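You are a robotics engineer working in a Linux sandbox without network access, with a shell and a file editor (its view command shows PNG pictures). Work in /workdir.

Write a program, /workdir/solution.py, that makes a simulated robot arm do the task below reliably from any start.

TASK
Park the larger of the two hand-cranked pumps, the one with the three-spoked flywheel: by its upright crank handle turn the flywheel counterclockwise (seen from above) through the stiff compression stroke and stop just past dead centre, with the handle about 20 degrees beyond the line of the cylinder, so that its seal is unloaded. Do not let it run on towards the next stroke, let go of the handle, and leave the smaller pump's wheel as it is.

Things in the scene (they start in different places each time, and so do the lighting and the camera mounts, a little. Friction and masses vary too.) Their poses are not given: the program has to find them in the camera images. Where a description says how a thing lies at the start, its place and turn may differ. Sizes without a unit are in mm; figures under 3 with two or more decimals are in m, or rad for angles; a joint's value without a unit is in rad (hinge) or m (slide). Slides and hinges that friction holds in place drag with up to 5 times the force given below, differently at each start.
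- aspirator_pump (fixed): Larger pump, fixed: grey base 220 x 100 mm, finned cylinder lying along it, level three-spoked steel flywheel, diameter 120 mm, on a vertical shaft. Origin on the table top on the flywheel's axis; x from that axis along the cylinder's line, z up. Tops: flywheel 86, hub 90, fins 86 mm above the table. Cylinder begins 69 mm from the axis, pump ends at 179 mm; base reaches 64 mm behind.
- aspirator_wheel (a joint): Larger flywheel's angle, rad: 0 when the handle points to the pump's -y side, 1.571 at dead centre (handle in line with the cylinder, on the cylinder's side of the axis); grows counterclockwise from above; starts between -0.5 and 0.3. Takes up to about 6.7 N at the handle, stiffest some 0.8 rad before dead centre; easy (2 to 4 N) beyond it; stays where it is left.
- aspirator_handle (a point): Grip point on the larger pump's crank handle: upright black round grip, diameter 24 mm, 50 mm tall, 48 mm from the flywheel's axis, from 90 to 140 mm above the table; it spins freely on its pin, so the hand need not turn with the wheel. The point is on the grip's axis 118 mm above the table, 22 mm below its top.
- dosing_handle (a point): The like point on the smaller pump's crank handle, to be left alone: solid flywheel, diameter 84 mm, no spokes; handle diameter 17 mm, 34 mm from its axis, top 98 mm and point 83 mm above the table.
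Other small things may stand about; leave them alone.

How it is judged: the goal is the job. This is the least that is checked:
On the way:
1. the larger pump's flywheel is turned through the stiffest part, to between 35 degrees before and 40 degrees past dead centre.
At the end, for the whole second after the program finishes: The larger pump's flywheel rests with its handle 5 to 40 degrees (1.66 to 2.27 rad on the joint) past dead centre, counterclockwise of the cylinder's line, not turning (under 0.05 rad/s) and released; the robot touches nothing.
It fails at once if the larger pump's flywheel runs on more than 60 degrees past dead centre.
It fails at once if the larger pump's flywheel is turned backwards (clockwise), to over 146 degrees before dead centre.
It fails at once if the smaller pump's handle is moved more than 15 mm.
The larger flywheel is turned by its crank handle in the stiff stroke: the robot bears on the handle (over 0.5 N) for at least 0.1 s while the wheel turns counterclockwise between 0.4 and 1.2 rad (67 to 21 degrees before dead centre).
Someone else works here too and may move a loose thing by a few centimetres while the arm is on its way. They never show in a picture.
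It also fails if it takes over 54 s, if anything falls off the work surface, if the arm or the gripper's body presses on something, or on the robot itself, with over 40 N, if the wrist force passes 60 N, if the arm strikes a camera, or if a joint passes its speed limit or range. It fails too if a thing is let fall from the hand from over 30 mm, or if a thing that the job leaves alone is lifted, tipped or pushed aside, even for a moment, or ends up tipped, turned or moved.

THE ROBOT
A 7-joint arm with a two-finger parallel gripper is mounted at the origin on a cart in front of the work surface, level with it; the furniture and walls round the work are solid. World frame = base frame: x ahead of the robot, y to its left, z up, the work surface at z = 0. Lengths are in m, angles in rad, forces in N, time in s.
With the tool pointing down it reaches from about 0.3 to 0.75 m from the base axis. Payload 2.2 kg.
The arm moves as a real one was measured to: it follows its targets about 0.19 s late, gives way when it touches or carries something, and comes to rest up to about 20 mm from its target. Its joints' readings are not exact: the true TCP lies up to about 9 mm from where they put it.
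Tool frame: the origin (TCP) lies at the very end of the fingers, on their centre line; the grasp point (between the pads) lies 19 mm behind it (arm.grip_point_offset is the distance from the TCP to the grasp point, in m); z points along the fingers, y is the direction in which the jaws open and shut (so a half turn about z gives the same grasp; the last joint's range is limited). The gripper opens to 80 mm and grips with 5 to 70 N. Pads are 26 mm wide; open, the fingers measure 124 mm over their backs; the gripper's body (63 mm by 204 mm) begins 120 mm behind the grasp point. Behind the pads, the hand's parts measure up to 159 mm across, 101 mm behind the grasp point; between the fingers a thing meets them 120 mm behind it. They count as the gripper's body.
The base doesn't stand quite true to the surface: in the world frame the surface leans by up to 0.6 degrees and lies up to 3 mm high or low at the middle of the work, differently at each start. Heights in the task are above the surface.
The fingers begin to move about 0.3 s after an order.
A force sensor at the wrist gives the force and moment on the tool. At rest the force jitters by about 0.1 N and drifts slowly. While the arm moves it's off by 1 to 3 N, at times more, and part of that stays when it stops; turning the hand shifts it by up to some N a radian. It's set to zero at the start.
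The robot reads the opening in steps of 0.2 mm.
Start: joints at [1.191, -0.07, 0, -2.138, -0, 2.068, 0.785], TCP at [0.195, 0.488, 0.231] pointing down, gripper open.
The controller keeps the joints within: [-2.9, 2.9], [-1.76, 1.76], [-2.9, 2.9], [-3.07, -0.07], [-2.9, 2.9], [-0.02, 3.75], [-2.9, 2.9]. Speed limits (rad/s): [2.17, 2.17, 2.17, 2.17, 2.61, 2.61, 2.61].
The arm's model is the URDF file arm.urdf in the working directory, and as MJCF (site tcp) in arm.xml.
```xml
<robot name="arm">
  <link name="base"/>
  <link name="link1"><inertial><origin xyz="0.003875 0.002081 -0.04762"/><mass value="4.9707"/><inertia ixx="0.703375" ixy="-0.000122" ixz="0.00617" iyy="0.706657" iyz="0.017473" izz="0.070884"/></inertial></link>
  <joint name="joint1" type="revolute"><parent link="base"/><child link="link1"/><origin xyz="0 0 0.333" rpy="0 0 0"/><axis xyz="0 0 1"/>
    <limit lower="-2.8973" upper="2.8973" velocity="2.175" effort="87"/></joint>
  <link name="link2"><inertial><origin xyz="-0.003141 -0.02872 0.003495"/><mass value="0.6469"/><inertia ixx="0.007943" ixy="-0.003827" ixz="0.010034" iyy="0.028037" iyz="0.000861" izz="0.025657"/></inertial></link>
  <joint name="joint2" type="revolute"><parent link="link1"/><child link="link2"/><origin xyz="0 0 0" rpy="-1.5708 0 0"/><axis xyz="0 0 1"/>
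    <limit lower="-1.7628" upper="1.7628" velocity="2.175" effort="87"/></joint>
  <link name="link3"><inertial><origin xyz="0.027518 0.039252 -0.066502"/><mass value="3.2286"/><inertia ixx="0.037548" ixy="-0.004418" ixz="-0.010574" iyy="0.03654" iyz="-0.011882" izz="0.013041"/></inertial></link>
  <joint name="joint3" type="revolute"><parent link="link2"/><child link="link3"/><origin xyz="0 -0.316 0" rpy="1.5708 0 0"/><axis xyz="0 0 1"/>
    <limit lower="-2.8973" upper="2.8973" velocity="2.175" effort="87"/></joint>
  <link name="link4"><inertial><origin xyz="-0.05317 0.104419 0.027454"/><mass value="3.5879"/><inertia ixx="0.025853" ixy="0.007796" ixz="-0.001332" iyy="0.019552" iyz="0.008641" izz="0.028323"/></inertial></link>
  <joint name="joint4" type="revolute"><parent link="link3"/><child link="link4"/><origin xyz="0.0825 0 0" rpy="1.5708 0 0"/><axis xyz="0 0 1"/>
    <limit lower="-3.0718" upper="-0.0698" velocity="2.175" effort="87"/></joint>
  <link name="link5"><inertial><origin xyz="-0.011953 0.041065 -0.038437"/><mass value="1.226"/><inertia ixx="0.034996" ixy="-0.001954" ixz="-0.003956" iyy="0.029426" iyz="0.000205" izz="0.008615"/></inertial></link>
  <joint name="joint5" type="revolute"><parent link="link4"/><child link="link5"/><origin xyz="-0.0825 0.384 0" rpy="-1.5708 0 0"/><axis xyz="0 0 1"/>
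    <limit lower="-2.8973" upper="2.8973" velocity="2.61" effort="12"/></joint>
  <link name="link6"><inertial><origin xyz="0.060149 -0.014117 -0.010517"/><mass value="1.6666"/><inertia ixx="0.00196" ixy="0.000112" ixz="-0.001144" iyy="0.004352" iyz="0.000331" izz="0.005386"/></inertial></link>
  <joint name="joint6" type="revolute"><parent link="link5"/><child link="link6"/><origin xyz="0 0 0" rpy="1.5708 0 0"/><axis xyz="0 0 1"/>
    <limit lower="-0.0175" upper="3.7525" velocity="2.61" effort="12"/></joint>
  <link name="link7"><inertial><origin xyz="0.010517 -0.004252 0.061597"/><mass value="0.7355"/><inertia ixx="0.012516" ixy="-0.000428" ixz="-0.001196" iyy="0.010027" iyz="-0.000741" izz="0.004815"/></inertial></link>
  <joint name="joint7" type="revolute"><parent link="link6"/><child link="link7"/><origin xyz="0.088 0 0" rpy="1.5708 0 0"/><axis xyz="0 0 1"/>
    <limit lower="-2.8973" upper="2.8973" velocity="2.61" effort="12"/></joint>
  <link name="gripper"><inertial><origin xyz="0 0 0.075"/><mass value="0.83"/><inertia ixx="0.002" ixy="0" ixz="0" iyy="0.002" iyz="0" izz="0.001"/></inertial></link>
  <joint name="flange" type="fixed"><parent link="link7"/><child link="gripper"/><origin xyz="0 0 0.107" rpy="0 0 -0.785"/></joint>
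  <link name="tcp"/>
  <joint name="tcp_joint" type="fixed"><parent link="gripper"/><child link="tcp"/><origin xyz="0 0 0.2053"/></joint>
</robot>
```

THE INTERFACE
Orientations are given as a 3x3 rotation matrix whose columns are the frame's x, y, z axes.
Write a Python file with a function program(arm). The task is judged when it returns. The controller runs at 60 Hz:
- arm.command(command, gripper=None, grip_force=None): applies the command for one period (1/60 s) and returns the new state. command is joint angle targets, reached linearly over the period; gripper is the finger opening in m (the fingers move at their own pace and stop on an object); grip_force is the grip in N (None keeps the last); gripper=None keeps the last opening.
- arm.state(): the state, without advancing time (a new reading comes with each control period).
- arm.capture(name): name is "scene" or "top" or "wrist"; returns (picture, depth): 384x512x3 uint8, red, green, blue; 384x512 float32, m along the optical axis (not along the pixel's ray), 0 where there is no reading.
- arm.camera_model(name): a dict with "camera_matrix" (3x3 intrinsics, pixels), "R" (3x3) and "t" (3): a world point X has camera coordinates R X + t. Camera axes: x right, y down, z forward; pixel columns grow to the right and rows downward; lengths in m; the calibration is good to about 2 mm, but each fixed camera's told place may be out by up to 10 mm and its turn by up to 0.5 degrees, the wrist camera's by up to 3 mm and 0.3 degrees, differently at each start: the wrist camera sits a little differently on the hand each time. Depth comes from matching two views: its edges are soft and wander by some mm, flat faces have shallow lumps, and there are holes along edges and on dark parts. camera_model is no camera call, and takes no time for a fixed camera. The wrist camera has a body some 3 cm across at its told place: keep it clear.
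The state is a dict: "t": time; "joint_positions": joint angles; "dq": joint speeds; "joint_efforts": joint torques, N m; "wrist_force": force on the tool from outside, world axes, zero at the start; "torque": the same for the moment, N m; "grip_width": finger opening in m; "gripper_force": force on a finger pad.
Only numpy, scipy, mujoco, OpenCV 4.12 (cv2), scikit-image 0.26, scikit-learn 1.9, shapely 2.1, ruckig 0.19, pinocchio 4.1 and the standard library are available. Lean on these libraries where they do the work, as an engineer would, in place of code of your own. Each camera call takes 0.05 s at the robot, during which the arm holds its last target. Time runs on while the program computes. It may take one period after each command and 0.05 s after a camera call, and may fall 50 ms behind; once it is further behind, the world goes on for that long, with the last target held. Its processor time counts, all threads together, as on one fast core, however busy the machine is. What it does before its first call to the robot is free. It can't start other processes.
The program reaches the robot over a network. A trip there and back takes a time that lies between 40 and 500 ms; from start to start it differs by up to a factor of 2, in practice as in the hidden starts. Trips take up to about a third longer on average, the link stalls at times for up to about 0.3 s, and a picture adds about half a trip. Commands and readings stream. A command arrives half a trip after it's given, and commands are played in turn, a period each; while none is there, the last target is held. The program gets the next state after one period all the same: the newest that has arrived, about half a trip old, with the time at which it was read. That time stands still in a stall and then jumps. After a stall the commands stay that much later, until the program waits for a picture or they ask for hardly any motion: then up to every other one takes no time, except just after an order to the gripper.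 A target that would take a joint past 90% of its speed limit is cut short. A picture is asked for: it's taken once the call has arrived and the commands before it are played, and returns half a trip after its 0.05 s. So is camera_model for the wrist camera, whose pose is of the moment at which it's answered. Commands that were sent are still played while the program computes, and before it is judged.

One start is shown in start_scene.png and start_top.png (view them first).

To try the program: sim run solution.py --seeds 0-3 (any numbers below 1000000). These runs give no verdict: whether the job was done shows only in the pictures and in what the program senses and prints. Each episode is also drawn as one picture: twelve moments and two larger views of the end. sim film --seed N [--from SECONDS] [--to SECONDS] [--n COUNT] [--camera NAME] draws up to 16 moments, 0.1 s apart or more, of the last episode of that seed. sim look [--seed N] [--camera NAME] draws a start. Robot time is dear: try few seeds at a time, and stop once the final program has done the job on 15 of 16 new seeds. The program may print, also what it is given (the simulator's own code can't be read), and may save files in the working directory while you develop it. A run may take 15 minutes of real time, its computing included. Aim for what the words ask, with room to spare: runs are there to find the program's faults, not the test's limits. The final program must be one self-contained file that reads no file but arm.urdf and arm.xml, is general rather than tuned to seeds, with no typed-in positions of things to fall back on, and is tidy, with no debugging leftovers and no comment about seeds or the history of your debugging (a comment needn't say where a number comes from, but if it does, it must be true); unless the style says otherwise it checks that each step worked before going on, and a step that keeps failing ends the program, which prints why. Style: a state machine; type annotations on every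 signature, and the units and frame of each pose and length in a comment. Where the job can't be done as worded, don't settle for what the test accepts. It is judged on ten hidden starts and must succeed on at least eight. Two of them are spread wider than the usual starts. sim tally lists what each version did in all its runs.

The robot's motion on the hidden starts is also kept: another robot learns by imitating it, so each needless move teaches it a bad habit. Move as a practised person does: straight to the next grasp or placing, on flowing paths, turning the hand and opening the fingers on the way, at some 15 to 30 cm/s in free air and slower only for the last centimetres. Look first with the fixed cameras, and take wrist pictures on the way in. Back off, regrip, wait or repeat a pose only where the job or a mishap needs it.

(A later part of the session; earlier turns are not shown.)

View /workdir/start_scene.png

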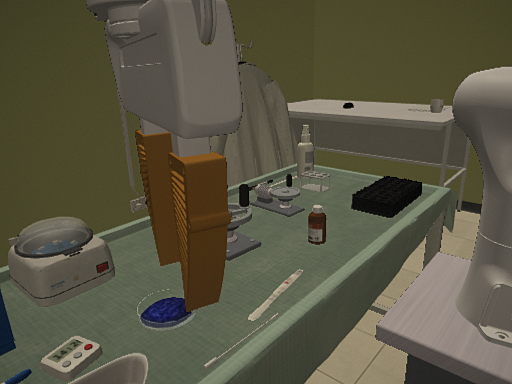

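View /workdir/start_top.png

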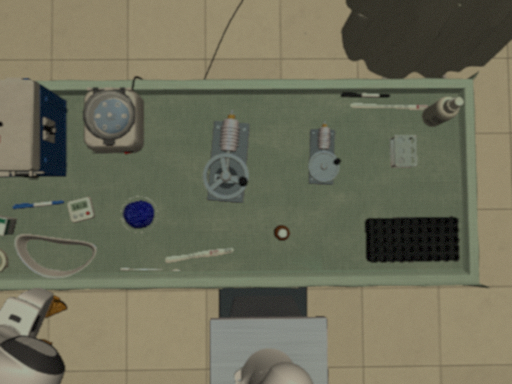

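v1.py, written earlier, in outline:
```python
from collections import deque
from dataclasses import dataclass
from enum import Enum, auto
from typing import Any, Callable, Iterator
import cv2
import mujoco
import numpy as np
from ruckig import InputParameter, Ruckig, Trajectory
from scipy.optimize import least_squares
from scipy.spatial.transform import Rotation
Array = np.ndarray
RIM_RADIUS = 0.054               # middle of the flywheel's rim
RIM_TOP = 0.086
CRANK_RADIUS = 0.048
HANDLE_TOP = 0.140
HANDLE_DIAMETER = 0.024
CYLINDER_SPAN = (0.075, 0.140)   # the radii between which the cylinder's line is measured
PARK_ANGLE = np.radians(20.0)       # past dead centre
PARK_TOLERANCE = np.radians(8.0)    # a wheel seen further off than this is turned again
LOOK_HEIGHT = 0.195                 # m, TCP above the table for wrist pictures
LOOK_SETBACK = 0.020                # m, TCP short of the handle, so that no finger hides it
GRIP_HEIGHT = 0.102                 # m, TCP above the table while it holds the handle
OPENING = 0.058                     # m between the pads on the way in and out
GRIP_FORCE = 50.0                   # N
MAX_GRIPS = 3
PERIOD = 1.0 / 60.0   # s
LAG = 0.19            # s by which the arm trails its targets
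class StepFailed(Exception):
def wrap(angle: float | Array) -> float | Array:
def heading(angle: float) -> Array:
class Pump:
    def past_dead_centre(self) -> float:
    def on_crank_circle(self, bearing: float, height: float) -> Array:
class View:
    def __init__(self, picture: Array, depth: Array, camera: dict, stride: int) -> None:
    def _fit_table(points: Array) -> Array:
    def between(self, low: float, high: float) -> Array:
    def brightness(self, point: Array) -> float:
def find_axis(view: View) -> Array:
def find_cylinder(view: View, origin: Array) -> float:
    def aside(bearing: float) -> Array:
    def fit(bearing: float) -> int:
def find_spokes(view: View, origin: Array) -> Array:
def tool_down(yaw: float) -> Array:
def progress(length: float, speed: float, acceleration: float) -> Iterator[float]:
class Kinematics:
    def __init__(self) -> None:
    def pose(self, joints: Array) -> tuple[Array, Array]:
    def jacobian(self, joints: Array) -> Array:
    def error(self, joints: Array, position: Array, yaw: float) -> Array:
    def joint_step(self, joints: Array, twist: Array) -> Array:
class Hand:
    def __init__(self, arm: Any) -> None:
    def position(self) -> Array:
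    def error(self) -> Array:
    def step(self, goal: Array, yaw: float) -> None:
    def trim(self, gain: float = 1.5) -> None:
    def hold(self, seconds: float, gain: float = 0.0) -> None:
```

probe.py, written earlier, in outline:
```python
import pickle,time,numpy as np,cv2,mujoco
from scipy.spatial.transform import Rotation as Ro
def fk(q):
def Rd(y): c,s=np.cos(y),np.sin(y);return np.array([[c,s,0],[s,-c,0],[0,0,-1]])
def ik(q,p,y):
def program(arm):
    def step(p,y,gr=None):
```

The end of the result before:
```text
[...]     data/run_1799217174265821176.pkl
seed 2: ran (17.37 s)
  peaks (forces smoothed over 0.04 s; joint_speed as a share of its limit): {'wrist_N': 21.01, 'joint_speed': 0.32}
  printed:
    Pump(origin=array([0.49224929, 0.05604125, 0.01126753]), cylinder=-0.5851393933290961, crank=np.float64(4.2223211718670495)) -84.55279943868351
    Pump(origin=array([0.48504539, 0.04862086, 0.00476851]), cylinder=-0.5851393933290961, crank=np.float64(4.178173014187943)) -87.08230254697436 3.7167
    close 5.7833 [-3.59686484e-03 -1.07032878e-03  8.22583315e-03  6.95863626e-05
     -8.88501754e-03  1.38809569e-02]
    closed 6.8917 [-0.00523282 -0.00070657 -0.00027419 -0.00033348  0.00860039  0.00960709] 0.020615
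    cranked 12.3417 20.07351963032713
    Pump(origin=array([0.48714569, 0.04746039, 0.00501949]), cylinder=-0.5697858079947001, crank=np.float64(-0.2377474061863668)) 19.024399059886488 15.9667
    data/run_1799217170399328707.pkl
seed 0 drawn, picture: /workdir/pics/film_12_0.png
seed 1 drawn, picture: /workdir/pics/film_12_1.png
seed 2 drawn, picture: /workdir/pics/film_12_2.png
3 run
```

```bash
cd /workdir; cat > lg.py <<'E'
import pickle,sys,numpy as np
from v1 import *
np.set_printoptions(precision=1,suppress=True,linewidth=220)
k=Kinematics()
f=sys.argv[1];L,C=pickle.load(open(f,'rb'));st=int(sys.argv[2]) if len(sys.argv)>2 else 12
n,im,dep,_,s,i0=C[1]
c=pickle.load(open(sorted(__import__('glob').glob('data/cap*'))[0],'rb'));p,R=k.pose(c['s']['joint_positions']);cm=c['wrist'][1];MR=cm['R']@R;Mt=cm['R']@p+cm['t']
p,R=k.pose(s['joint_positions']);cam=dict(camera_matrix=cm['camera_matrix'],R=MR@R.T,t=Mt-MR@R.T@p)
o=find_axis(View(im,dep,cam,2));v=View(*C[0][1:4],1);cy=find_cylinder(v,find_axis(v))
print('t  ang r z | cmd ang r z | F r t z | tilt | width gf speed')
for i in range(i0-30,len(L),st):
    q,g,s=L[i];p,R=k.pose(s['joint_positions']);pc,_=k.pose(q);d=p-o;dc=pc-o;a=np.arctan2(d[1],d[0]);F=s['wrist_force']
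    sp=np.linalg.norm(k.jacobian(s['joint_positions'])[:3]@s['dq'])
    print(f"{s['t']:.2f} {np.degrees(wrap(a-cy)):7.1f} {np.hypot(*d[:2])*1e3:5.1f} {d[2]*1e3:5.1f} | {np.degrees(wrap(np.arctan2(dc[1],dc[0])-cy)):7.1f} {np.hypot(*dc[:2])*1e3:5.1f} {dc[2]*1e3:5.1f} |",np.array([F@heading(a),F@heading(a+np.pi/2),F[2]]),np.degrees(R[:2,2]),g,round(s['grip_width']*1e3,1),round(s['gripper_force'],1),round(sp*1e3), '*' if any(i<=c[5]<i+st for c in C) else '')
E
python lg.py data/run_1799217174265821176.pkl;python lg.py data/run_1799217170399328707.pkl; python lg.py data/run_1799217168301496853.pkl 20
```

View /workdir/pics/film_12_1.png

```text
t  ang r z | cmd ang r z | F r t z | tilt | width gf speed
3.59   142.0  33.9 190.4 |  -136.2  47.5 188.7 | [ 0.3  0.6 -1.9] [-0.   0.1] 0.058 58.0 0.0 228 
3.80  -159.4  38.9 186.0 |  -138.2  43.8 189.0 | [0.3 1.3 0. ] [-0.3  0.2] 0.058 58.0 0.0 115 
4.00  -144.6  45.0 183.3 |  -138.8  43.0 189.0 | [-0.2  0.1 -0.5] [-0.4  0.2] 0.058 58.0 0.0 21 *
4.53  -143.4  44.0 183.1 |  -137.1  42.9 190.1 | [-0.2 -0.2 -0.1] [-0.4  0.2] 0.058 58.0 0.0 0 
4.72  -143.4  44.0 183.1 |  -128.4  43.7 191.0 | [-0.1 -0.4 -0.2] [-0.4  0.2] 0.058 58.0 0.0 0 
4.90  -142.3  43.9 183.8 |  -117.8  46.3 185.6 | [ 0.  -0.4 -0. ] [-0.4  0.2] 0.058 58.0 0.0 17 
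5.12  -136.2  43.4 187.1 |  -112.4  48.3 170.7 | [0.1 0.  0.6] [ 0. -0.] 0.058 58.0 0.0 29 
5.33  -129.4  43.1 183.3 |  -109.9  49.7 147.9 | [ 0.1 -0.8  1. ] [-0.1  0.1] 0.058 58.0 0.0 57 
5.53  -122.5  44.6 168.6 |  -108.8  50.7 119.5 | [0.1 0.4 1. ] [-0.2  0.1] 0.058 58.0 0.0 96 
5.72  -115.7  48.3 147.1 |  -108.4  51.2 102.3 | [-0.4 -0.1 -0.1] [-0.2  0.1] 0.058 58.0 0.0 133 
5.91  -112.9  50.4 120.9 |  -108.9  50.8 103.1 | [-1.2 -0.5 -0.8] [-0.3  0.1] 0.058 58.0 0.0 143 
6.12  -112.6  50.6  99.6 |  -109.8  50.0 105.4 | [-0.6  0.2 -0.9] [-0.6  0.2] 0.058 58.0 0.0 50 
6.32  -112.5  50.7  97.3 |  -110.8  49.1 107.0 | [-0.2 -0.4 -0.2] [-0.6  0.3] 0.058 58.0 0.0 0 
6.52  -112.3  50.9  97.8 |  -111.8  48.2 108.3 | [ 0.  -0.3 -0. ] [-0.6  0.2] 0.0 58.0 0.0 7 
6.72  -111.6  51.5  99.9 |  -113.1  47.2 109.3 | [ 0.3 -0.3  0.4] [-0.4  0.1] 0.0 58.0 0.0 13 
6.92  -111.4  51.6 101.7 |  -114.1  46.5 109.6 | [-0.4 -0.2 -0.2] [-0.2  0.1] 0.0 58.0 0.0 8 
7.09  -112.5  50.7 102.7 |  -114.1  46.5 109.6 | [-0.   0.  -0.1] [-0.1  0. ] 0.0 48.8 0.0 10 
7.32  -113.9  49.6 103.3 |  -114.1  46.5 109.6 | [ 0.2 -0.3  0.2] [-0.1  0. ] 0.0 26.5 0.0 5 
7.53  -114.4  48.5 103.1 |  -114.1  46.5 109.6 | [ 0.6 -1.1 -0.4] [-0. -0.] 0.0 20.6 50.0 1 
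7.70  -114.4  48.5 103.1 |  -113.8  46.7 109.4 | [ 0.8 -0.8 -0.3] [-0. -0.] 0.0 20.6 50.0 0 
7.92  -114.4  48.5 103.1 |  -110.9  47.0 109.2 | [ 0.7 -0.9 -0.2] [-0. -0.] 0.0 20.6 50.0 1 
8.12  -114.4  48.5 103.1 |  -105.5  47.3 108.9 | [ 0.8 -0.6 -0.1] [-0. -0.] 0.0 20.6 50.0 0 
8.32  -114.4  48.5 103.1 |   -98.1  47.8 108.7 | [ 0.6 -1.   0. ] [-0. -0.] 0.0 20.6 50.0 1 
8.53  -114.3  48.4 103.1 |   -90.2  48.6 108.4 | [ 2.1 -2.8 -0.2] [-0. -0.] 0.0 20.6 50.0 0 
8.71  -114.1  48.3 103.1 |   -81.8  50.4 108.2 | [ 3.5 -4.5 -0.4] [-0. -0.] 0.0 20.6 50.0 1 
8.93  -113.8  48.3 103.2 |   -73.1  53.6 107.9 | [ 3.6 -8.   0.2] [-0.1 -0.2] 0.0 20.6 50.0 0 
9.12  -113.5  48.4 103.2 |   -64.4  58.1 107.7 | [  3.2 -12.1   2.5] [-0.2 -0.5] 0.0 20.6 50.0 1 
9.32  -110.1  48.5 103.2 |   -56.3  63.8 107.3 | [  3.5 -12.4   1.6] [-0.1 -0.6] 0.0 20.6 50.0 31 
9.53   -99.1  49.1 103.2 |   -48.8  69.4 107.0 | [  0.9 -13.3   2.4] [ 0.1 -0.7] 0.0 20.6 50.0 53 
9.72   -87.4  49.8 103.2 |   -41.7  73.9 106.6 | [ -0.9 -13.6   3. ] [ 0.1 -0.7] 0.0 20.6 50.0 45 
9.93   -78.2  50.3 103.2 |   -34.8  77.2 106.3 | [ -4.  -14.3   3.3] [-0.1 -0.7] 0.0 20.6 50.0 36 
10.12   -70.3  50.6 103.1 |   -28.0  79.9 106.0 | [ -5.2 -14.7   4.4] [-0.2 -0.6] 0.0 20.6 50.0 33 
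10.32   -63.1  50.9 103.1 |   -21.4  82.2 105.7 | [ -5.6 -15.6   3.8] [-0.2 -0.7] 0.0 20.6 50.0 30 
10.52   -56.5  51.1 103.1 |   -14.9  84.3 105.5 | [ -6.6 -16.1   2.8] [-0.2 -0.7] 0.0 20.6 50.0 30 
10.72   -49.8  51.4 103.0 |    -8.3  85.8 105.3 | [-11.7 -15.9   7.1] [-0.2 -0.7] 0.0 20.6 50.0 28 
10.91   -44.3  51.6 103.0 |    -1.3  86.6 105.2 | [-13.3 -15.4   7.7] [-0.4 -0.7] 0.0 20.6 50.0 24 
11.12   -38.1  51.6 102.9 |     5.8  87.6 105.0 | [-12.7 -15.8   5.7] [-0.5 -0.6] 0.0 20.6 50.0 31 
11.32   -30.6  51.5 102.9 |    12.6  88.8 104.8 | [-11.1 -14.5   4. ] [-0.6 -0.6] 0.0 20.6 50.0 39 
11.53   -22.4  51.5 102.8 |    19.2  89.7 104.6 | [-12.2 -15.9   2.9] [-0.4 -0.7] 0.0 20.6 50.0 33 
11.72   -15.0  51.6 102.8 |    25.3  90.2 104.4 | [-12.6 -15.3   2.9] [ 0.2 -0.8] 0.0 20.6 50.0 34 
11.93    -7.4  51.5 102.7 |    29.7  90.3 104.1 | [-11.6 -14.4   2.4] [ 0.7 -0.9] 0.0 20.6 50.0 34 
12.10    -1.1  51.4 102.7 |    32.8  89.9 103.9 | [-10.9 -13.8   0.5] [ 1.  -0.9] 0.0 20.6 50.0 31 
12.32     5.2  51.3 102.6 |    35.0  88.9 103.7 | [-11.9 -13.3   0.4] [ 1.3 -0.7] 0.0 20.6 50.0 20 
12.50     8.6  51.2 102.6 |    37.2  87.5 103.5 | [-11.6 -12.5   0.8] [ 1.4 -0.5] 0.0 20.6 50.0 13 
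12.72    11.0  51.1 102.5 |    39.2  86.1 103.3 | [-11.3 -12.5   0.3] [ 1.4 -0.3] 0.0 20.6 50.0 7 
12.92    12.5  51.0 102.5 |    40.9  84.6 103.1 | [-10.2 -12.6   0.2] [ 1.3 -0.2] 0.0 20.6 50.0 6 
13.12    13.8  50.9 102.5 |    42.4  83.3 103.0 | [ -9.4 -12.4  -0.1] [ 1.3 -0.1] 0.0 20.6 50.0 5 
13.32    14.7  50.8 102.5 |    43.8  82.0 102.9 | [ -8.6 -12.4  -0.3] [ 1.3 -0.1] 0.0 20.6 50.0 3 
13.53    15.2  50.7 102.5 |    45.0  80.8 102.8 | [ -8.1 -12.3  -0.3] [ 1.3 -0. ] 0.0 20.6 50.0 1 
13.71    15.5  50.7 102.5 |    46.2  79.7 102.7 | [ -7.6 -12.3  -0.2] [ 1.3 -0. ] 0.0 20.6 50.0 1 
13.92    15.6  50.7 102.4 |    46.6  78.0 102.7 | [ -6.9 -12.1   0. ] [ 1.3 -0. ] 0.0 20.6 50.0 0 
14.12    15.7  50.6 102.4 |    44.4  74.2 102.9 | [ -6.8 -12.3   0.1] [ 1.3 -0. ] 0.0 20.6 50.0 0 
14.32    15.7  50.6 102.4 |    42.1  70.5 103.1 | [ -6.9 -12.1   0.1] [ 1.3 -0. ] 0.0 20.6 50.0 1 
14.52    15.6  50.6 102.4 |    39.5  67.0 103.2 | [ -5.8 -11.6   0.3] [ 1.3 -0. ] 0.0 20.6 50.0 1 
14.72    15.6  50.5 102.5 |    36.7  64.1 103.4 | [ -4.5 -11.   -0.1] [1.3 0.1] 0.0 20.6 50.0 0 
14.93    15.5  50.4 102.5 |    34.6  62.3 103.3 | [ -3.2 -10.1  -1.4] [1.4 0.2] 0.058 20.6 50.0 1 
15.11    15.3  50.4 102.5 |    34.6  62.3 103.3 | [-2.8 -8.6 -1.3] [1.4 0.3] 0.058 20.6 50.0 0 
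15.32    15.3  50.4 102.5 |    34.6  62.3 103.3 | [-2.5 -8.2 -1.1] [1.4 0.4] 0.058 20.6 50.0 1 
15.52    19.1  51.8 101.8 |    34.6  62.3 103.3 | [-0.8 -1.9  2.8] [1.  0.8] 0.058 30.7 1.3 47 
15.72    27.4  56.6 100.0 |    34.6  62.3 103.3 | [ 0.1  0.3 -0.5] [-0.2  1.5] 0.058 51.3 0.0 36 
15.91    29.6  58.2  99.5 |    34.6  62.4 107.5 | [ 0.2  0.3 -0.2] [-0.5  1.6] 0.058 57.8 0.0 2 
16.12    29.7  58.2  99.4 |    35.0  62.9 133.5 | [-0.2  0.3 -0.2] [-0.5  1.6] 0.058 58.0 0.0 1 
16.32    31.1  58.2 100.7 |    35.5  63.0 170.2 | [ 0.  -0.5 -1.6] [-0.8  1.7] 0.058 58.0 0.4 39 
16.52    30.4  59.0 121.6 |    35.3  62.8 196.7 | [-0.9  0.  -2.7] [-1.2  1.9] 0.058 58.0 0.3 170 
16.72    30.2  60.0 159.7 |    34.7  62.3 200.2 | [0.3 0.4 0. ] [-1.1  2.1] 0.058 58.0 0.0 202 
16.91    30.8  60.6 189.8 |    34.6  62.1 196.4 | [-0.1 -0.6  1. ] [-0.6  2. ] 0.058 58.0 0.0 97 
17.12    31.0  60.7 195.7 |    34.6  62.1 196.4 | [0.2 0.4 0. ] [-0.4  2. ] 0.058 58.0 0.0 5 *
t  ang r z | cmd ang r z | F r t z | tilt | width gf speed
2.90  -152.1  64.7 191.4 |  -102.9  41.1 189.9 | [ 1.6 -0.6 -0.7] [-0.5  0.1] 0.058 58.0 0.0 221 
3.08  -124.8  53.0 188.6 |  -108.6  40.1 190.2 | [ 0.4  0.9 -0.2] [-0.6  0.1] 0.058 58.0 0.0 121 
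3.30  -109.9  49.7 185.9 |  -109.8  40.0 190.2 | [0.3 1.1 0.1] [-0.9  0.1] 0.058 58.0 0.0 18 *
3.84  -111.0  48.1 185.5 |  -108.6  38.7 191.1 | [0.3 0.1 0.3] [-1.  0.] 0.058 58.0 0.0 0 
4.06  -111.0  48.1 185.5 |   -99.7  38.2 191.6 | [0.2 0.3 0.2] [-1.  0.] 0.058 58.0 0.0 0 
4.26  -110.5  47.5 186.2 |   -88.2  39.8 185.9 | [-0.   0.4  0.2] [-0.9  0. ] 0.058 58.0 0.0 12 
4.45  -108.4  45.4 188.0 |   -81.8  40.9 170.8 | [-0.3 -0.6  0.3] [-0.5  0. ] 0.058 58.0 0.0 21 
4.66  -100.7  44.3 185.3 |   -78.2  42.0 147.7 | [ 0.3 -0.1  1. ] [-0.  0.] 0.058 58.0 0.0 51 
4.86   -90.9  42.9 174.0 |   -77.1  43.0 118.1 | [-0.1  0.7 -0.2] [0.3 0. ] 0.058 58.0 0.0 89 
5.05   -84.1  42.0 153.3 |   -77.7  44.2  99.1 | [ 0.5 -0.8 -0. ] [0.4 0. ] 0.058 58.0 0.0 134 
5.26   -82.3  42.6 122.4 |   -78.9  45.7  98.3 | [-0.4  0.5  0.6] [0.3 0. ] 0.058 58.0 0.0 150 
5.45   -83.6  44.0  99.4 |   -80.3  47.1 100.4 | [ 0.7 -0.2 -1. ] [-0.2  0. ] 0.058 58.0 0.0 77 
5.64   -84.1  45.0  93.8 |   -81.3  48.0 102.6 | [-0.3  0.3  0.6] [-0.5 -0. ] 0.058 58.0 0.0 4 
5.86   -83.8  45.5  93.8 |   -82.3  48.8 105.1 | [ 0.6 -0.   0.3] [-0.5 -0. ] 0.0 58.0 0.0 2 
6.03   -83.1  45.5  94.6 |   -83.3  49.5 107.5 | [ 0.  -0.6  0.4] [-0.4  0. ] 0.0 58.0 0.0 10 
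6.24   -81.5  45.0  97.4 |   -84.2  50.0 108.7 | [ 0.5 -0.1 -0. ] [-0.1  0. ] 0.0 58.0 0.0 17 
6.46   -80.7  44.7 100.3 |   -84.2  50.0 108.7 | [ 0.1 -0.2  0.1] [0.3 0. ] 0.0 48.8 0.0 11 
6.66   -81.5  45.2 102.0 |   -84.2  50.0 108.7 | [ 0.6 -0.3 -0.1] [0.4 0. ] 0.0 29.0 0.0 6 
6.85   -81.8  44.9 102.3 |   -84.2  50.0 108.7 | [-2.3  2.9 -3.1] [0.5 0. ] 0.0 20.6 50.0 1 
7.04   -81.8  44.9 102.3 |   -84.7  49.6 108.7 | [-2.1  2.8 -3.6] [0.5 0. ] 0.0 20.6 50.0 0 
7.26   -81.8  44.9 102.3 |   -82.8  49.2 108.6 | [-2.3  2.7 -3.6] [0.5 0. ] 0.0 20.6 50.0 1 
7.45   -81.8  44.9 102.3 |   -78.4  48.6 108.6 | [-2.4  2.7 -3.6] [0.5 0. ] 0.0 20.6 50.0 0 
7.65   -81.8  44.9 102.3 |   -71.8  47.9 108.5 | [-2.4  2.6 -3.7] [0.5 0. ] 0.0 20.6 50.0 1 
7.83   -81.8  44.9 102.3 |   -64.3  47.2 108.5 | [-2.7  2.4 -4.1] [0.5 0. ] 0.0 20.6 50.0 0 
8.06   -81.4  44.8 102.3 |   -55.6  47.2 108.4 | [-0.5 -1.9 -0.5] [0.5 0. ] 0.0 20.6 50.0 1 
8.25   -81.1  44.7 102.3 |   -46.1  48.8 108.3 | [ 0.6 -4.9  0.8] [0.4 0. ] 0.0 20.6 50.0 1 
8.45   -80.9  44.7 102.3 |   -36.3  52.0 108.3 | [ 1.9 -7.3  2.1] [-0.3  0. ] 0.0 20.6 50.0 1 
8.65   -80.6  44.8 102.3 |   -27.3  57.0 108.1 | [  3.1 -11.1   3.5] [-1.1 -0. ] 0.0 20.6 50.0 1 
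8.86   -80.3  44.9 102.2 |   -19.4  63.8 108.0 | [  4.4 -15.4   5.4] [-2.1 -0. ] 0.0 20.6 50.0 1 
9.06   -77.7  45.2 102.2 |   -13.0  71.9 108.0 | [  5.8 -17.    6.1] [-2.8 -0. ] 0.0 20.6 50.1 29 
9.25   -67.5  46.4 102.3 |    -7.2  79.9 107.9 | [  2.8 -17.3   5.6] [-2.7 -0. ] 0.0 20.6 50.1 51 
9.45   -55.1  47.9 102.4 |    -1.2  86.4 107.8 | [ -0.6 -17.4   6.2] [-2.4 -0. ] 0.0 20.6 50.0 51 
9.62   -45.6  49.2 102.5 |     5.0  91.3 107.8 | [ -3.8 -17.9   5.9] [-2.1 -0. ] 0.0 20.6 50.0 46 
9.82   -35.2  50.6 102.6 |    11.4  95.0 107.7 | [ -7.8 -17.1   6.5] [-1.8 -0. ] 0.0 20.6 50.0 41 
10.05   -27.4  51.5 102.7 |    18.0  97.3 107.6 | [-10.2 -16.9   8.1] [-1.6 -0. ] 0.0 20.6 50.0 26 
10.26   -20.0  52.3 102.8 |    23.8  99.3 107.5 | [-10.2 -17.1   7.8] [-1.4 -0. ] 0.0 20.6 50.0 37 
10.43   -12.8  53.0 102.9 |    28.2 100.7 107.4 | [-11.3 -16.5   8. ] [-1.2 -0. ] 0.0 20.6 50.0 38 
10.66    -4.1  53.8 103.1 |    31.5 101.2 107.3 | [-11.5 -14.8   6.9] [-1.  -0.2] 0.0 20.6 50.0 34 
10.83     1.5  54.3 103.2 |    34.2 100.8 107.2 | [-12.  -15.7   7.6] [-0.8 -0.4] 0.0 20.6 50.0 26 
11.05     6.4  54.6 103.2 |    36.7  99.9 107.1 | [-12.  -14.4   7.4] [-0.7 -0.6] 0.0 20.6 50.0 17 
11.25     9.4  54.8 103.3 |    38.8  98.5 106.9 | [-12.2 -14.6   6.8] [-0.6 -0.7] 0.0 20.6 50.0 14 
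11.45    12.6  55.0 103.4 |    40.6  96.9 106.8 | [-11.8 -14.3   6.9] [-0.3 -0.7] 0.0 20.6 50.0 15 
11.66    15.4  55.1 103.4 |    42.0  94.9 106.6 | [-12.1 -13.8   6.4] [-0.1 -0.7] 0.0 20.6 50.0 11 
11.85    17.3  55.2 103.4 |    43.1  92.6 106.4 | [-11.7 -14.    6.6] [ 0.  -0.7] 0.0 20.6 50.0 9 
12.05    18.7  55.3 103.5 |    44.0  90.2 106.1 | [-11.7 -13.8   6.3] [ 0.1 -0.7] 0.0 20.6 50.0 6 
12.25    19.7  55.3 103.4 |    44.7  87.7 105.8 | [-12.  -13.7   7.7] [ 0.2 -0.7] 0.0 20.6 50.0 4 
12.45    20.5  55.3 103.4 |    44.1  83.5 107.2 | [-12.4 -13.7   9.4] [ 0.3 -0.7] 0.0 20.6 50.0 3 
12.65    20.9  55.3 103.3 |    41.8  78.0 110.5 | [-12.3 -13.8  10.2] [ 0.3 -0.7] 0.0 20.6 50.0 1 
12.85    20.9  55.2 103.4 |    39.4  72.8 113.6 | [-11.  -12.4   9.2] [ 0.6 -0.7] 0.0 20.6 50.0 1 
13.05    20.8  55.1 103.4 |    36.9  68.5 116.0 | [ -8.4 -10.2   6. ] [ 1.  -0.6] 0.0 20.6 50.0 0 
13.25    20.8  55.1 103.5 |    34.7  65.3 117.3 | [-6.5 -8.2  3.4] [ 1.5 -0.6] 0.0 20.6 50.0 1 
13.46    20.7  55.0 103.6 |    33.7  64.0 117.6 | [-4.3 -7.1  1.2] [ 1.9 -0.5] 0.058 20.6 50.0 1 
13.66    20.7  54.9 103.6 |    33.7  64.0 117.6 | [-2.6 -5.3 -0.4] [ 2.3 -0.4] 0.058 20.6 50.1 1 
13.86    20.7  54.9 103.6 |    33.7  64.0 117.6 | [-1.8 -5.1 -1.4] [ 2.5 -0.3] 0.058 20.6 50.1 0 
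14.06    21.5  56.2 104.1 |    33.7  64.0 117.6 | [-1.1 -2.3 -0.9] [ 2.8 -0.2] 0.058 25.6 1.0 50 
14.24    26.3  62.3 107.3 |    33.7  64.0 117.6 | [-0.4 -0.1 -0.2] [4.1 0.3] 0.058 43.1 0.0 34 
14.46    28.4  63.3 109.7 |    33.7  63.9 125.6 | [-0.2  0.1  0.1] [4.5 0.4] 0.058 57.5 0.0 5 
14.64    28.4  63.4 109.8 |    33.9  63.3 156.6 | [-0.2 -0.  -0. ] [4.5 0.4] 0.058 58.0 0.0 0 
14.86    28.7  65.1 114.2 |    34.0  63.0 192.2 | [-0.2  0.2 -1. ] [4.9 0.4] 0.058 58.0 0.0 63 
15.05    29.1  68.2 136.2 |    34.0  63.5 213.8 | [-0.3 -0.6 -0.6] [5.8 0.5] 0.058 58.0 0.0 172 
15.25    29.2  68.4 175.6 |    33.9  64.0 213.1 | [-2.2  0.7 -0.1] [6.1 0.5] 0.058 58.0 0.0 193 
15.46    29.1  67.5 205.2 |    33.8  64.0 210.6 | [-0.7 -0.2  1.4] [6.5 0.6] 0.058 58.0 0.0 78 *
t  ang r z | cmd ang r z | F r t z | tilt | width gf speed
2.79  -143.3  74.3 186.2 |   -96.6  41.0 184.1 | [-1.2  0.6 -1.6] [-0.7 -0.1] 0.058 58.0 0.0 234 
3.12  -104.3  52.8 180.9 |  -103.5  40.9 184.5 | [-0.3  1.7 -0.5] [-0.9 -0.1] 0.058 58.0 0.0 57 *
3.86  -103.0  49.5 179.6 |  -100.3  38.7 185.8 | [ 0.4  0.6 -0. ] [-1.1 -0.2] 0.058 58.0 0.0 1 
4.18  -102.7  48.9 180.2 |   -77.1  39.1 180.5 | [ 0.4  1.1 -0.3] [-1.  -0.1] 0.058 58.0 0.0 12 
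4.50   -95.7  45.4 182.0 |   -65.5  41.1 152.3 | [0.1 0.6 0.1] [-0.3 -0. ] 0.058 58.0 0.0 46 
4.86   -76.9  43.0 163.1 |   -62.6  42.6 109.1 | [0.9 1.4 0.2] [0.3 0.1] 0.058 58.0 0.0 97 
5.18   -68.9  41.9 122.5 |   -64.4  44.9  98.8 | [ 2.2  1.2 -0.8] [0.2 0. ] 0.058 58.0 0.0 141 
5.53   -70.2  43.6  94.2 |   -67.0  47.4 101.8 | [ 0.8  0.6 -0.5] [-0.4 -0.1] 0.058 58.0 0.0 9 
5.86   -69.3  44.7  94.2 |   -69.2  49.2 105.7 | [ 0.5  0.6 -0.1] [-0.4 -0.1] 0.0 58.0 0.0 4 
6.19   -67.7  44.8  97.1 |   -71.3  50.5 108.5 | [ 0.8  0.7 -0.2] [-0.1 -0. ] 0.0 58.0 0.0 13 
6.52   -69.4  45.8 100.9 |   -71.3  50.5 108.5 | [ 1.1  0.3 -0.2] [0.2 0. ] 0.0 37.4 0.0 11 
6.85   -70.4  46.7 101.7 |   -71.4  50.4 108.5 | [-1.8  2.  -2.8] [0.3 0. ] 0.0 20.6 50.0 0 
7.18   -70.4  46.7 101.7 |   -69.1  49.4 108.6 | [-1.8  1.5 -2.7] [0.3 0. ] 0.0 20.6 50.0 0 
7.53   -70.4  46.7 101.7 |   -59.9  48.5 108.8 | [-1.8  1.7 -2.9] [0.3 0. ] 0.0 20.6 50.0 0 
7.85   -70.3  46.6 101.8 |   -46.8  47.8 108.9 | [-1.9  1.1 -3.8] [0.3 0. ] 0.0 20.6 50.0 0 
8.18   -69.7  46.5 101.8 |   -31.0  50.1 109.0 | [ 0.8 -5.3  0.6] [0.3 0. ] 0.0 20.6 50.0 0 
8.50   -69.3  46.5 101.8 |   -15.6  57.4 109.1 | [  2.7 -10.4   2.5] [-0.8 -0.1] 0.0 20.6 50.0 1 
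8.85   -58.2  47.6 101.8 |    -3.1  68.2 109.1 | [  3.2 -12.5   2. ] [-1.5 -0.2] 0.0 20.6 50.1 47 
9.18   -37.9  49.6 102.0 |     8.1  76.7 109.1 | [ -0.5 -12.1   3. ] [-1.2 -0.2] 0.0 20.6 50.0 52 
9.45   -23.2  51.1 102.1 |    19.0  80.9 109.1 | [ -5.6 -11.3   3.7] [-0.9 -0.1] 0.0 20.6 50.0 44 
9.82    -7.3  52.3 102.3 |    28.2  82.0 109.0 | [ -7.7 -10.1   3.7] [-0.7 -0.1] 0.0 20.6 50.0 32 
10.18     6.3  53.1 102.4 |    33.4  80.9 109.0 | [-8.8 -9.   3.8] [-0.4 -0. ] 0.0 20.6 50.0 32 
10.51    14.4  53.3 102.5 |    36.0  78.3 108.9 | [-7.7 -8.8  3.8] [-0.2  0. ] 0.0 20.6 50.0 14 
10.85    16.8  53.2 102.5 |    37.9  75.9 108.7 | [-6.  -9.   2.7] [-0.1  0. ] 0.0 20.6 50.0 3 
11.18    17.7  53.1 102.5 |    39.3  74.0 108.6 | [-4.5 -9.   1.6] [-0.1 -0. ] 0.0 20.6 50.0 1 
11.52    17.9  53.0 102.6 |    40.5  72.6 108.4 | [-2.9 -8.9  1.2] [-0.1 -0.2] 0.0 20.6 50.0 1 
11.83    18.0  53.0 102.6 |    41.4  71.6 108.2 | [-1.9 -9.   0.8] [-0.1 -0.2] 0.0 20.6 50.0 1 
12.18    19.0  53.0 102.6 |    39.0  69.2 108.5 | [-1.5 -8.7  0.9] [ 0.  -0.2] 0.0 20.6 50.0 3 
12.53    19.4  53.0 102.6 |    35.8  66.6 108.9 | [-2.  -8.   0.7] [ 0.1 -0.2] 0.0 20.6 50.0 1 
12.85    19.3  53.1 102.6 |    32.8  64.0 109.2 | [-2.5 -7.2  0.7] [ 0.1 -0.2] 0.0 20.6 50.0 1 
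13.18    19.2  53.1 102.6 |    32.3  63.5 109.3 | [-2.7 -6.3  1.2] [ 0.1 -0.2] 0.058 20.6 50.0 0 
13.52    19.2  53.1 102.5 |    32.3  63.5 109.3 | [-3.  -5.8  1.8] [ 0.1 -0.2] 0.058 21.2 25.2 1 
13.82    26.5  60.1 105.2 |    32.3  63.5 109.4 | [ 0.1 -0.8  0. ] [1.8 0.1] 0.058 48.8 0.0 14 
14.19    27.3  60.3 105.3 |    32.1  63.0 142.6 | [ 0.2 -0.7  0.1] [2.  0.1] 0.058 58.0 0.0 1 
14.53    29.7  65.8 116.9 |    32.0  62.8 197.9 | [ 0.8 -0.1 -0.6] [2.9 0.2] 0.058 58.0 0.0 125 
14.85    30.3  68.0 174.3 |    32.2  63.4 204.1 | [-0.3 -0.7 -0.4] [3.5 0.3] 0.058 58.0 0.0 176
```

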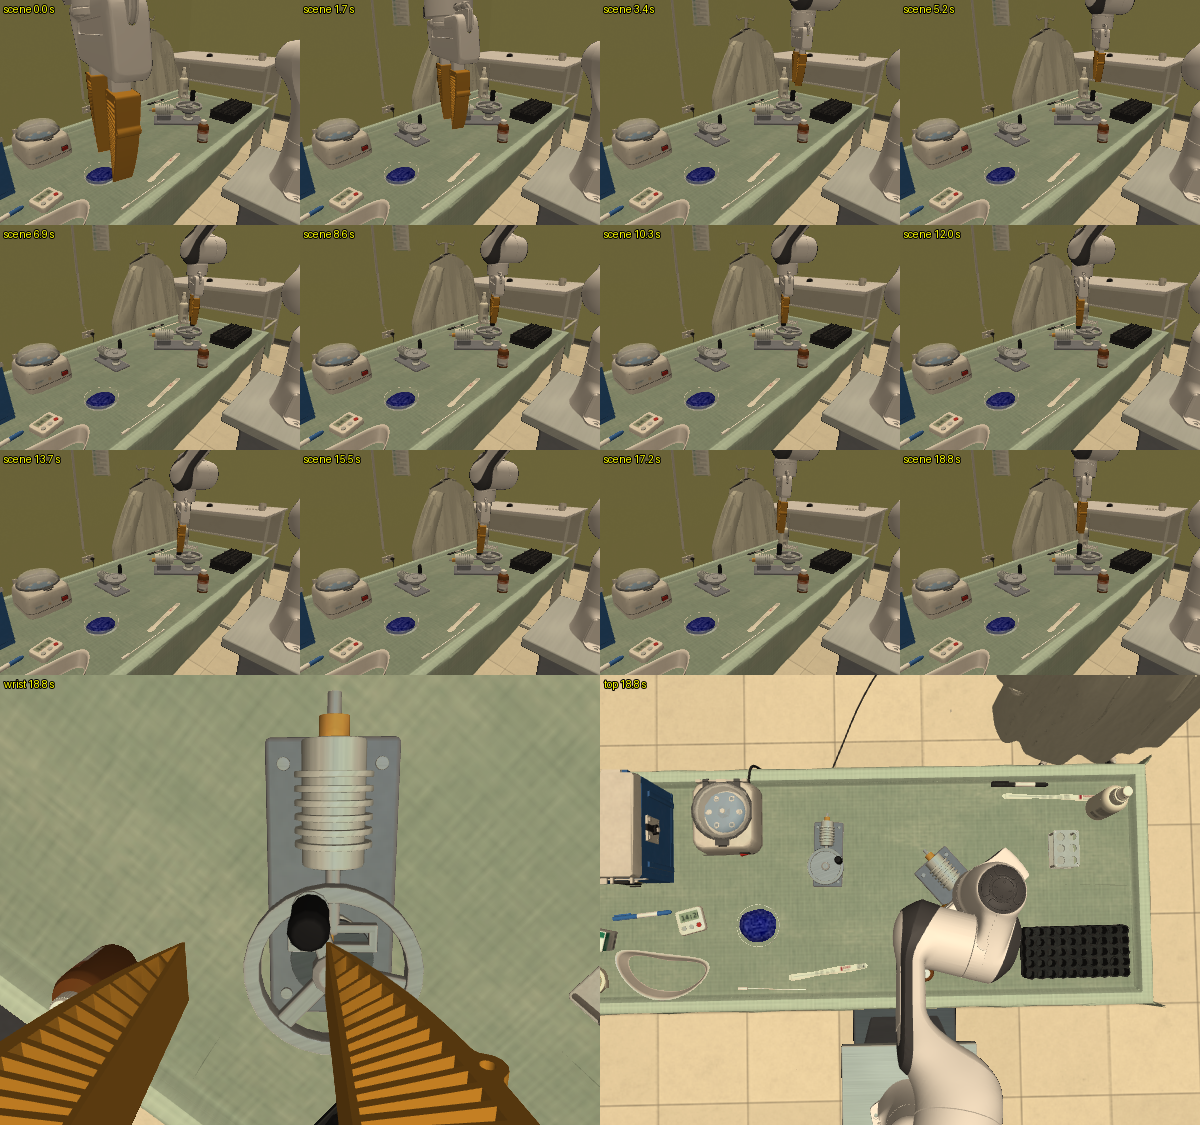

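```bash
cd /workdir; cat > idn.py <<'E'
import os;os.environ['OMP_NUM_THREADS']='1'
import pickle,glob,numpy as np,mujoco
from probe import m,dd
from scipy.optimize import lsq_linear
np.set_printoptions(precision=2,suppress=True,linewidth=200)
runs=[]
for f in sorted(glob.glob('data/run*'))[:3]:
    L,C=pickle.load(open(f,'rb'));L=L[C[1][5]:]
    Q=np.array([l[0] for l in L]);g=lambda k:np.array([l[2][k] for l in L]);T,q,dq,ef,F,M=map(g,('t','joint_positions','dq','joint_efforts','wrist_force','torque'))
    G=[];Js=[];Rs=[]
    for a,b in zip(q,dq):
        dd.qpos[:]=a;dd.qvel[:]=b;mujoco.mj_forward(m,dd);G.append(dd.qfrc_bias.copy());J=np.zeros((6,7));mujoco.mj_jacSite(m,dd,J[:3],J[3:],0);Js.append(J);Rs.append(dd.site_xmat[0].reshape(3,3).copy())
    runs.append((Q,T,q,dq,ef-np.array(G),np.array(Js),np.array(Rs),F,M))
def build(run,d,off):
    Q,T,q,dq,tau,Js,Rs,F,M=run
    tc=np.median(T-np.arange(len(T))/60)+np.arange(len(T))/60+d
    e=np.array([np.interp(T,tc,Q[:,j]) for j in range(7)]).T-q;A=[]
    for J,R,ee,v in list(zip(Js,Rs,e,dq))[::3]:
        Jp=J[:3]+np.cross(J[3:].T,-off*R[:,2]).T;Jr=J[3:]
        A.append(np.c_[np.diag(ee),-np.diag(v),Jp.T@Jp@ee,Jr.T@Jr@ee,-Jp.T@Jp@v,-Jr.T@Jr@v,np.eye(7)])
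    return np.vstack(A),tau[::3].ravel()
for run in runs:
  for off in (0,.1,.2053):
    best=[]
    for d in np.arange(.14,.36,.03):
        A,b=build(run,d,off);x=np.linalg.lstsq(A,b,rcond=None)[0];best.append((np.std(A@x-b).round(3),d.round(2),x))
    print(off,*min(best,key=lambda b:b[0]))
E
python idn.py
```

```text
0 0.214 0.29 [ 69.72  43.65 -21.75  23.9   32.49  19.21  18.65  16.43   8.11  36.67   4.05  -9.23   1.25   3.63 215.13   0.27  18.35   0.1   -0.24  -0.67  -0.17   0.18   0.01  -0.    -0.06]
0.1 0.147 0.29 [ 54.4   38.3   26.06  22.21  33.89  22.64  16.01  13.6    7.91  25.27   4.85  -7.09   1.87   3.59 297.29   4.96  30.56   0.05  -0.24  -0.52  -0.19   0.11   0.01   0.01  -0.07]
0.2053 0.075 0.32 [ 32.3   30.73  88.14  22.42  38.6   26.25  11.22   7.92   7.35   3.1    5.79   1.84   2.02   2.2  422.1   13.16  37.36   1.02  -0.23  -0.16  -0.21  -0.05  -0.    -0.02  -0.08]
0 0.246 0.29 [ 59.17  41.64 -32.75  16.66  32.27  19.75  21.67  14.92   6.66  48.93   0.17  -1.73   1.24   7.24 232.86  -3.85  27.25  -2.22  -0.27  -0.67  -0.02   0.11  -0.03   0.08  -0.04]
0.1 0.175 0.32 [ 47.49  37.84  55.91  16.23  31.75  20.98  16.39  12.71   6.11  22.26   1.09  -1.32   1.02   4.54 310.68   4.96  28.88  -0.05  -0.29  -0.45  -0.27  -0.01  -0.02   0.05  -0.06]
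0.2053 0.114 0.32 [ 36.51  30.24 197.87  23.38  34.15  24.09  10.12  17.22   7.71   1.13   7.16   2.31   1.54   1.94 408.45  15.02  32.95   2.21  -0.29  -0.1   -0.6   -0.08  -0.01  -0.02  -0.08]
0 0.255 0.26 [ 57.21  46.01  70.02  17.02  22.33  22.68  17.71   4.77   8.76  29.49   2.56  -8.11   1.84   2.54 266.76  -6.42  23.88  -1.03   0.37  -0.18   0.53   0.22  -0.28   0.16  -0.25]
0.1 0.154 0.26 [ 48.21  39.52  58.48  19.06  26.58  23.8   13.96   5.36   8.3   16.15   3.83  -4.18   2.03   2.06 326.36   4.36  31.67  -0.12   0.22  -0.11   0.3    0.14  -0.15   0.09  -0.16]
0.2053 0.054 0.29 [ 38.86  31.22  47.61  23.87  34.49  24.6   10.01   4.67   6.7    3.95   4.62   2.61   1.65   0.86 401.63  15.49  32.52   2.68   0.1    0.02   0.09   0.04   0.    -0.02  -0.08]
```

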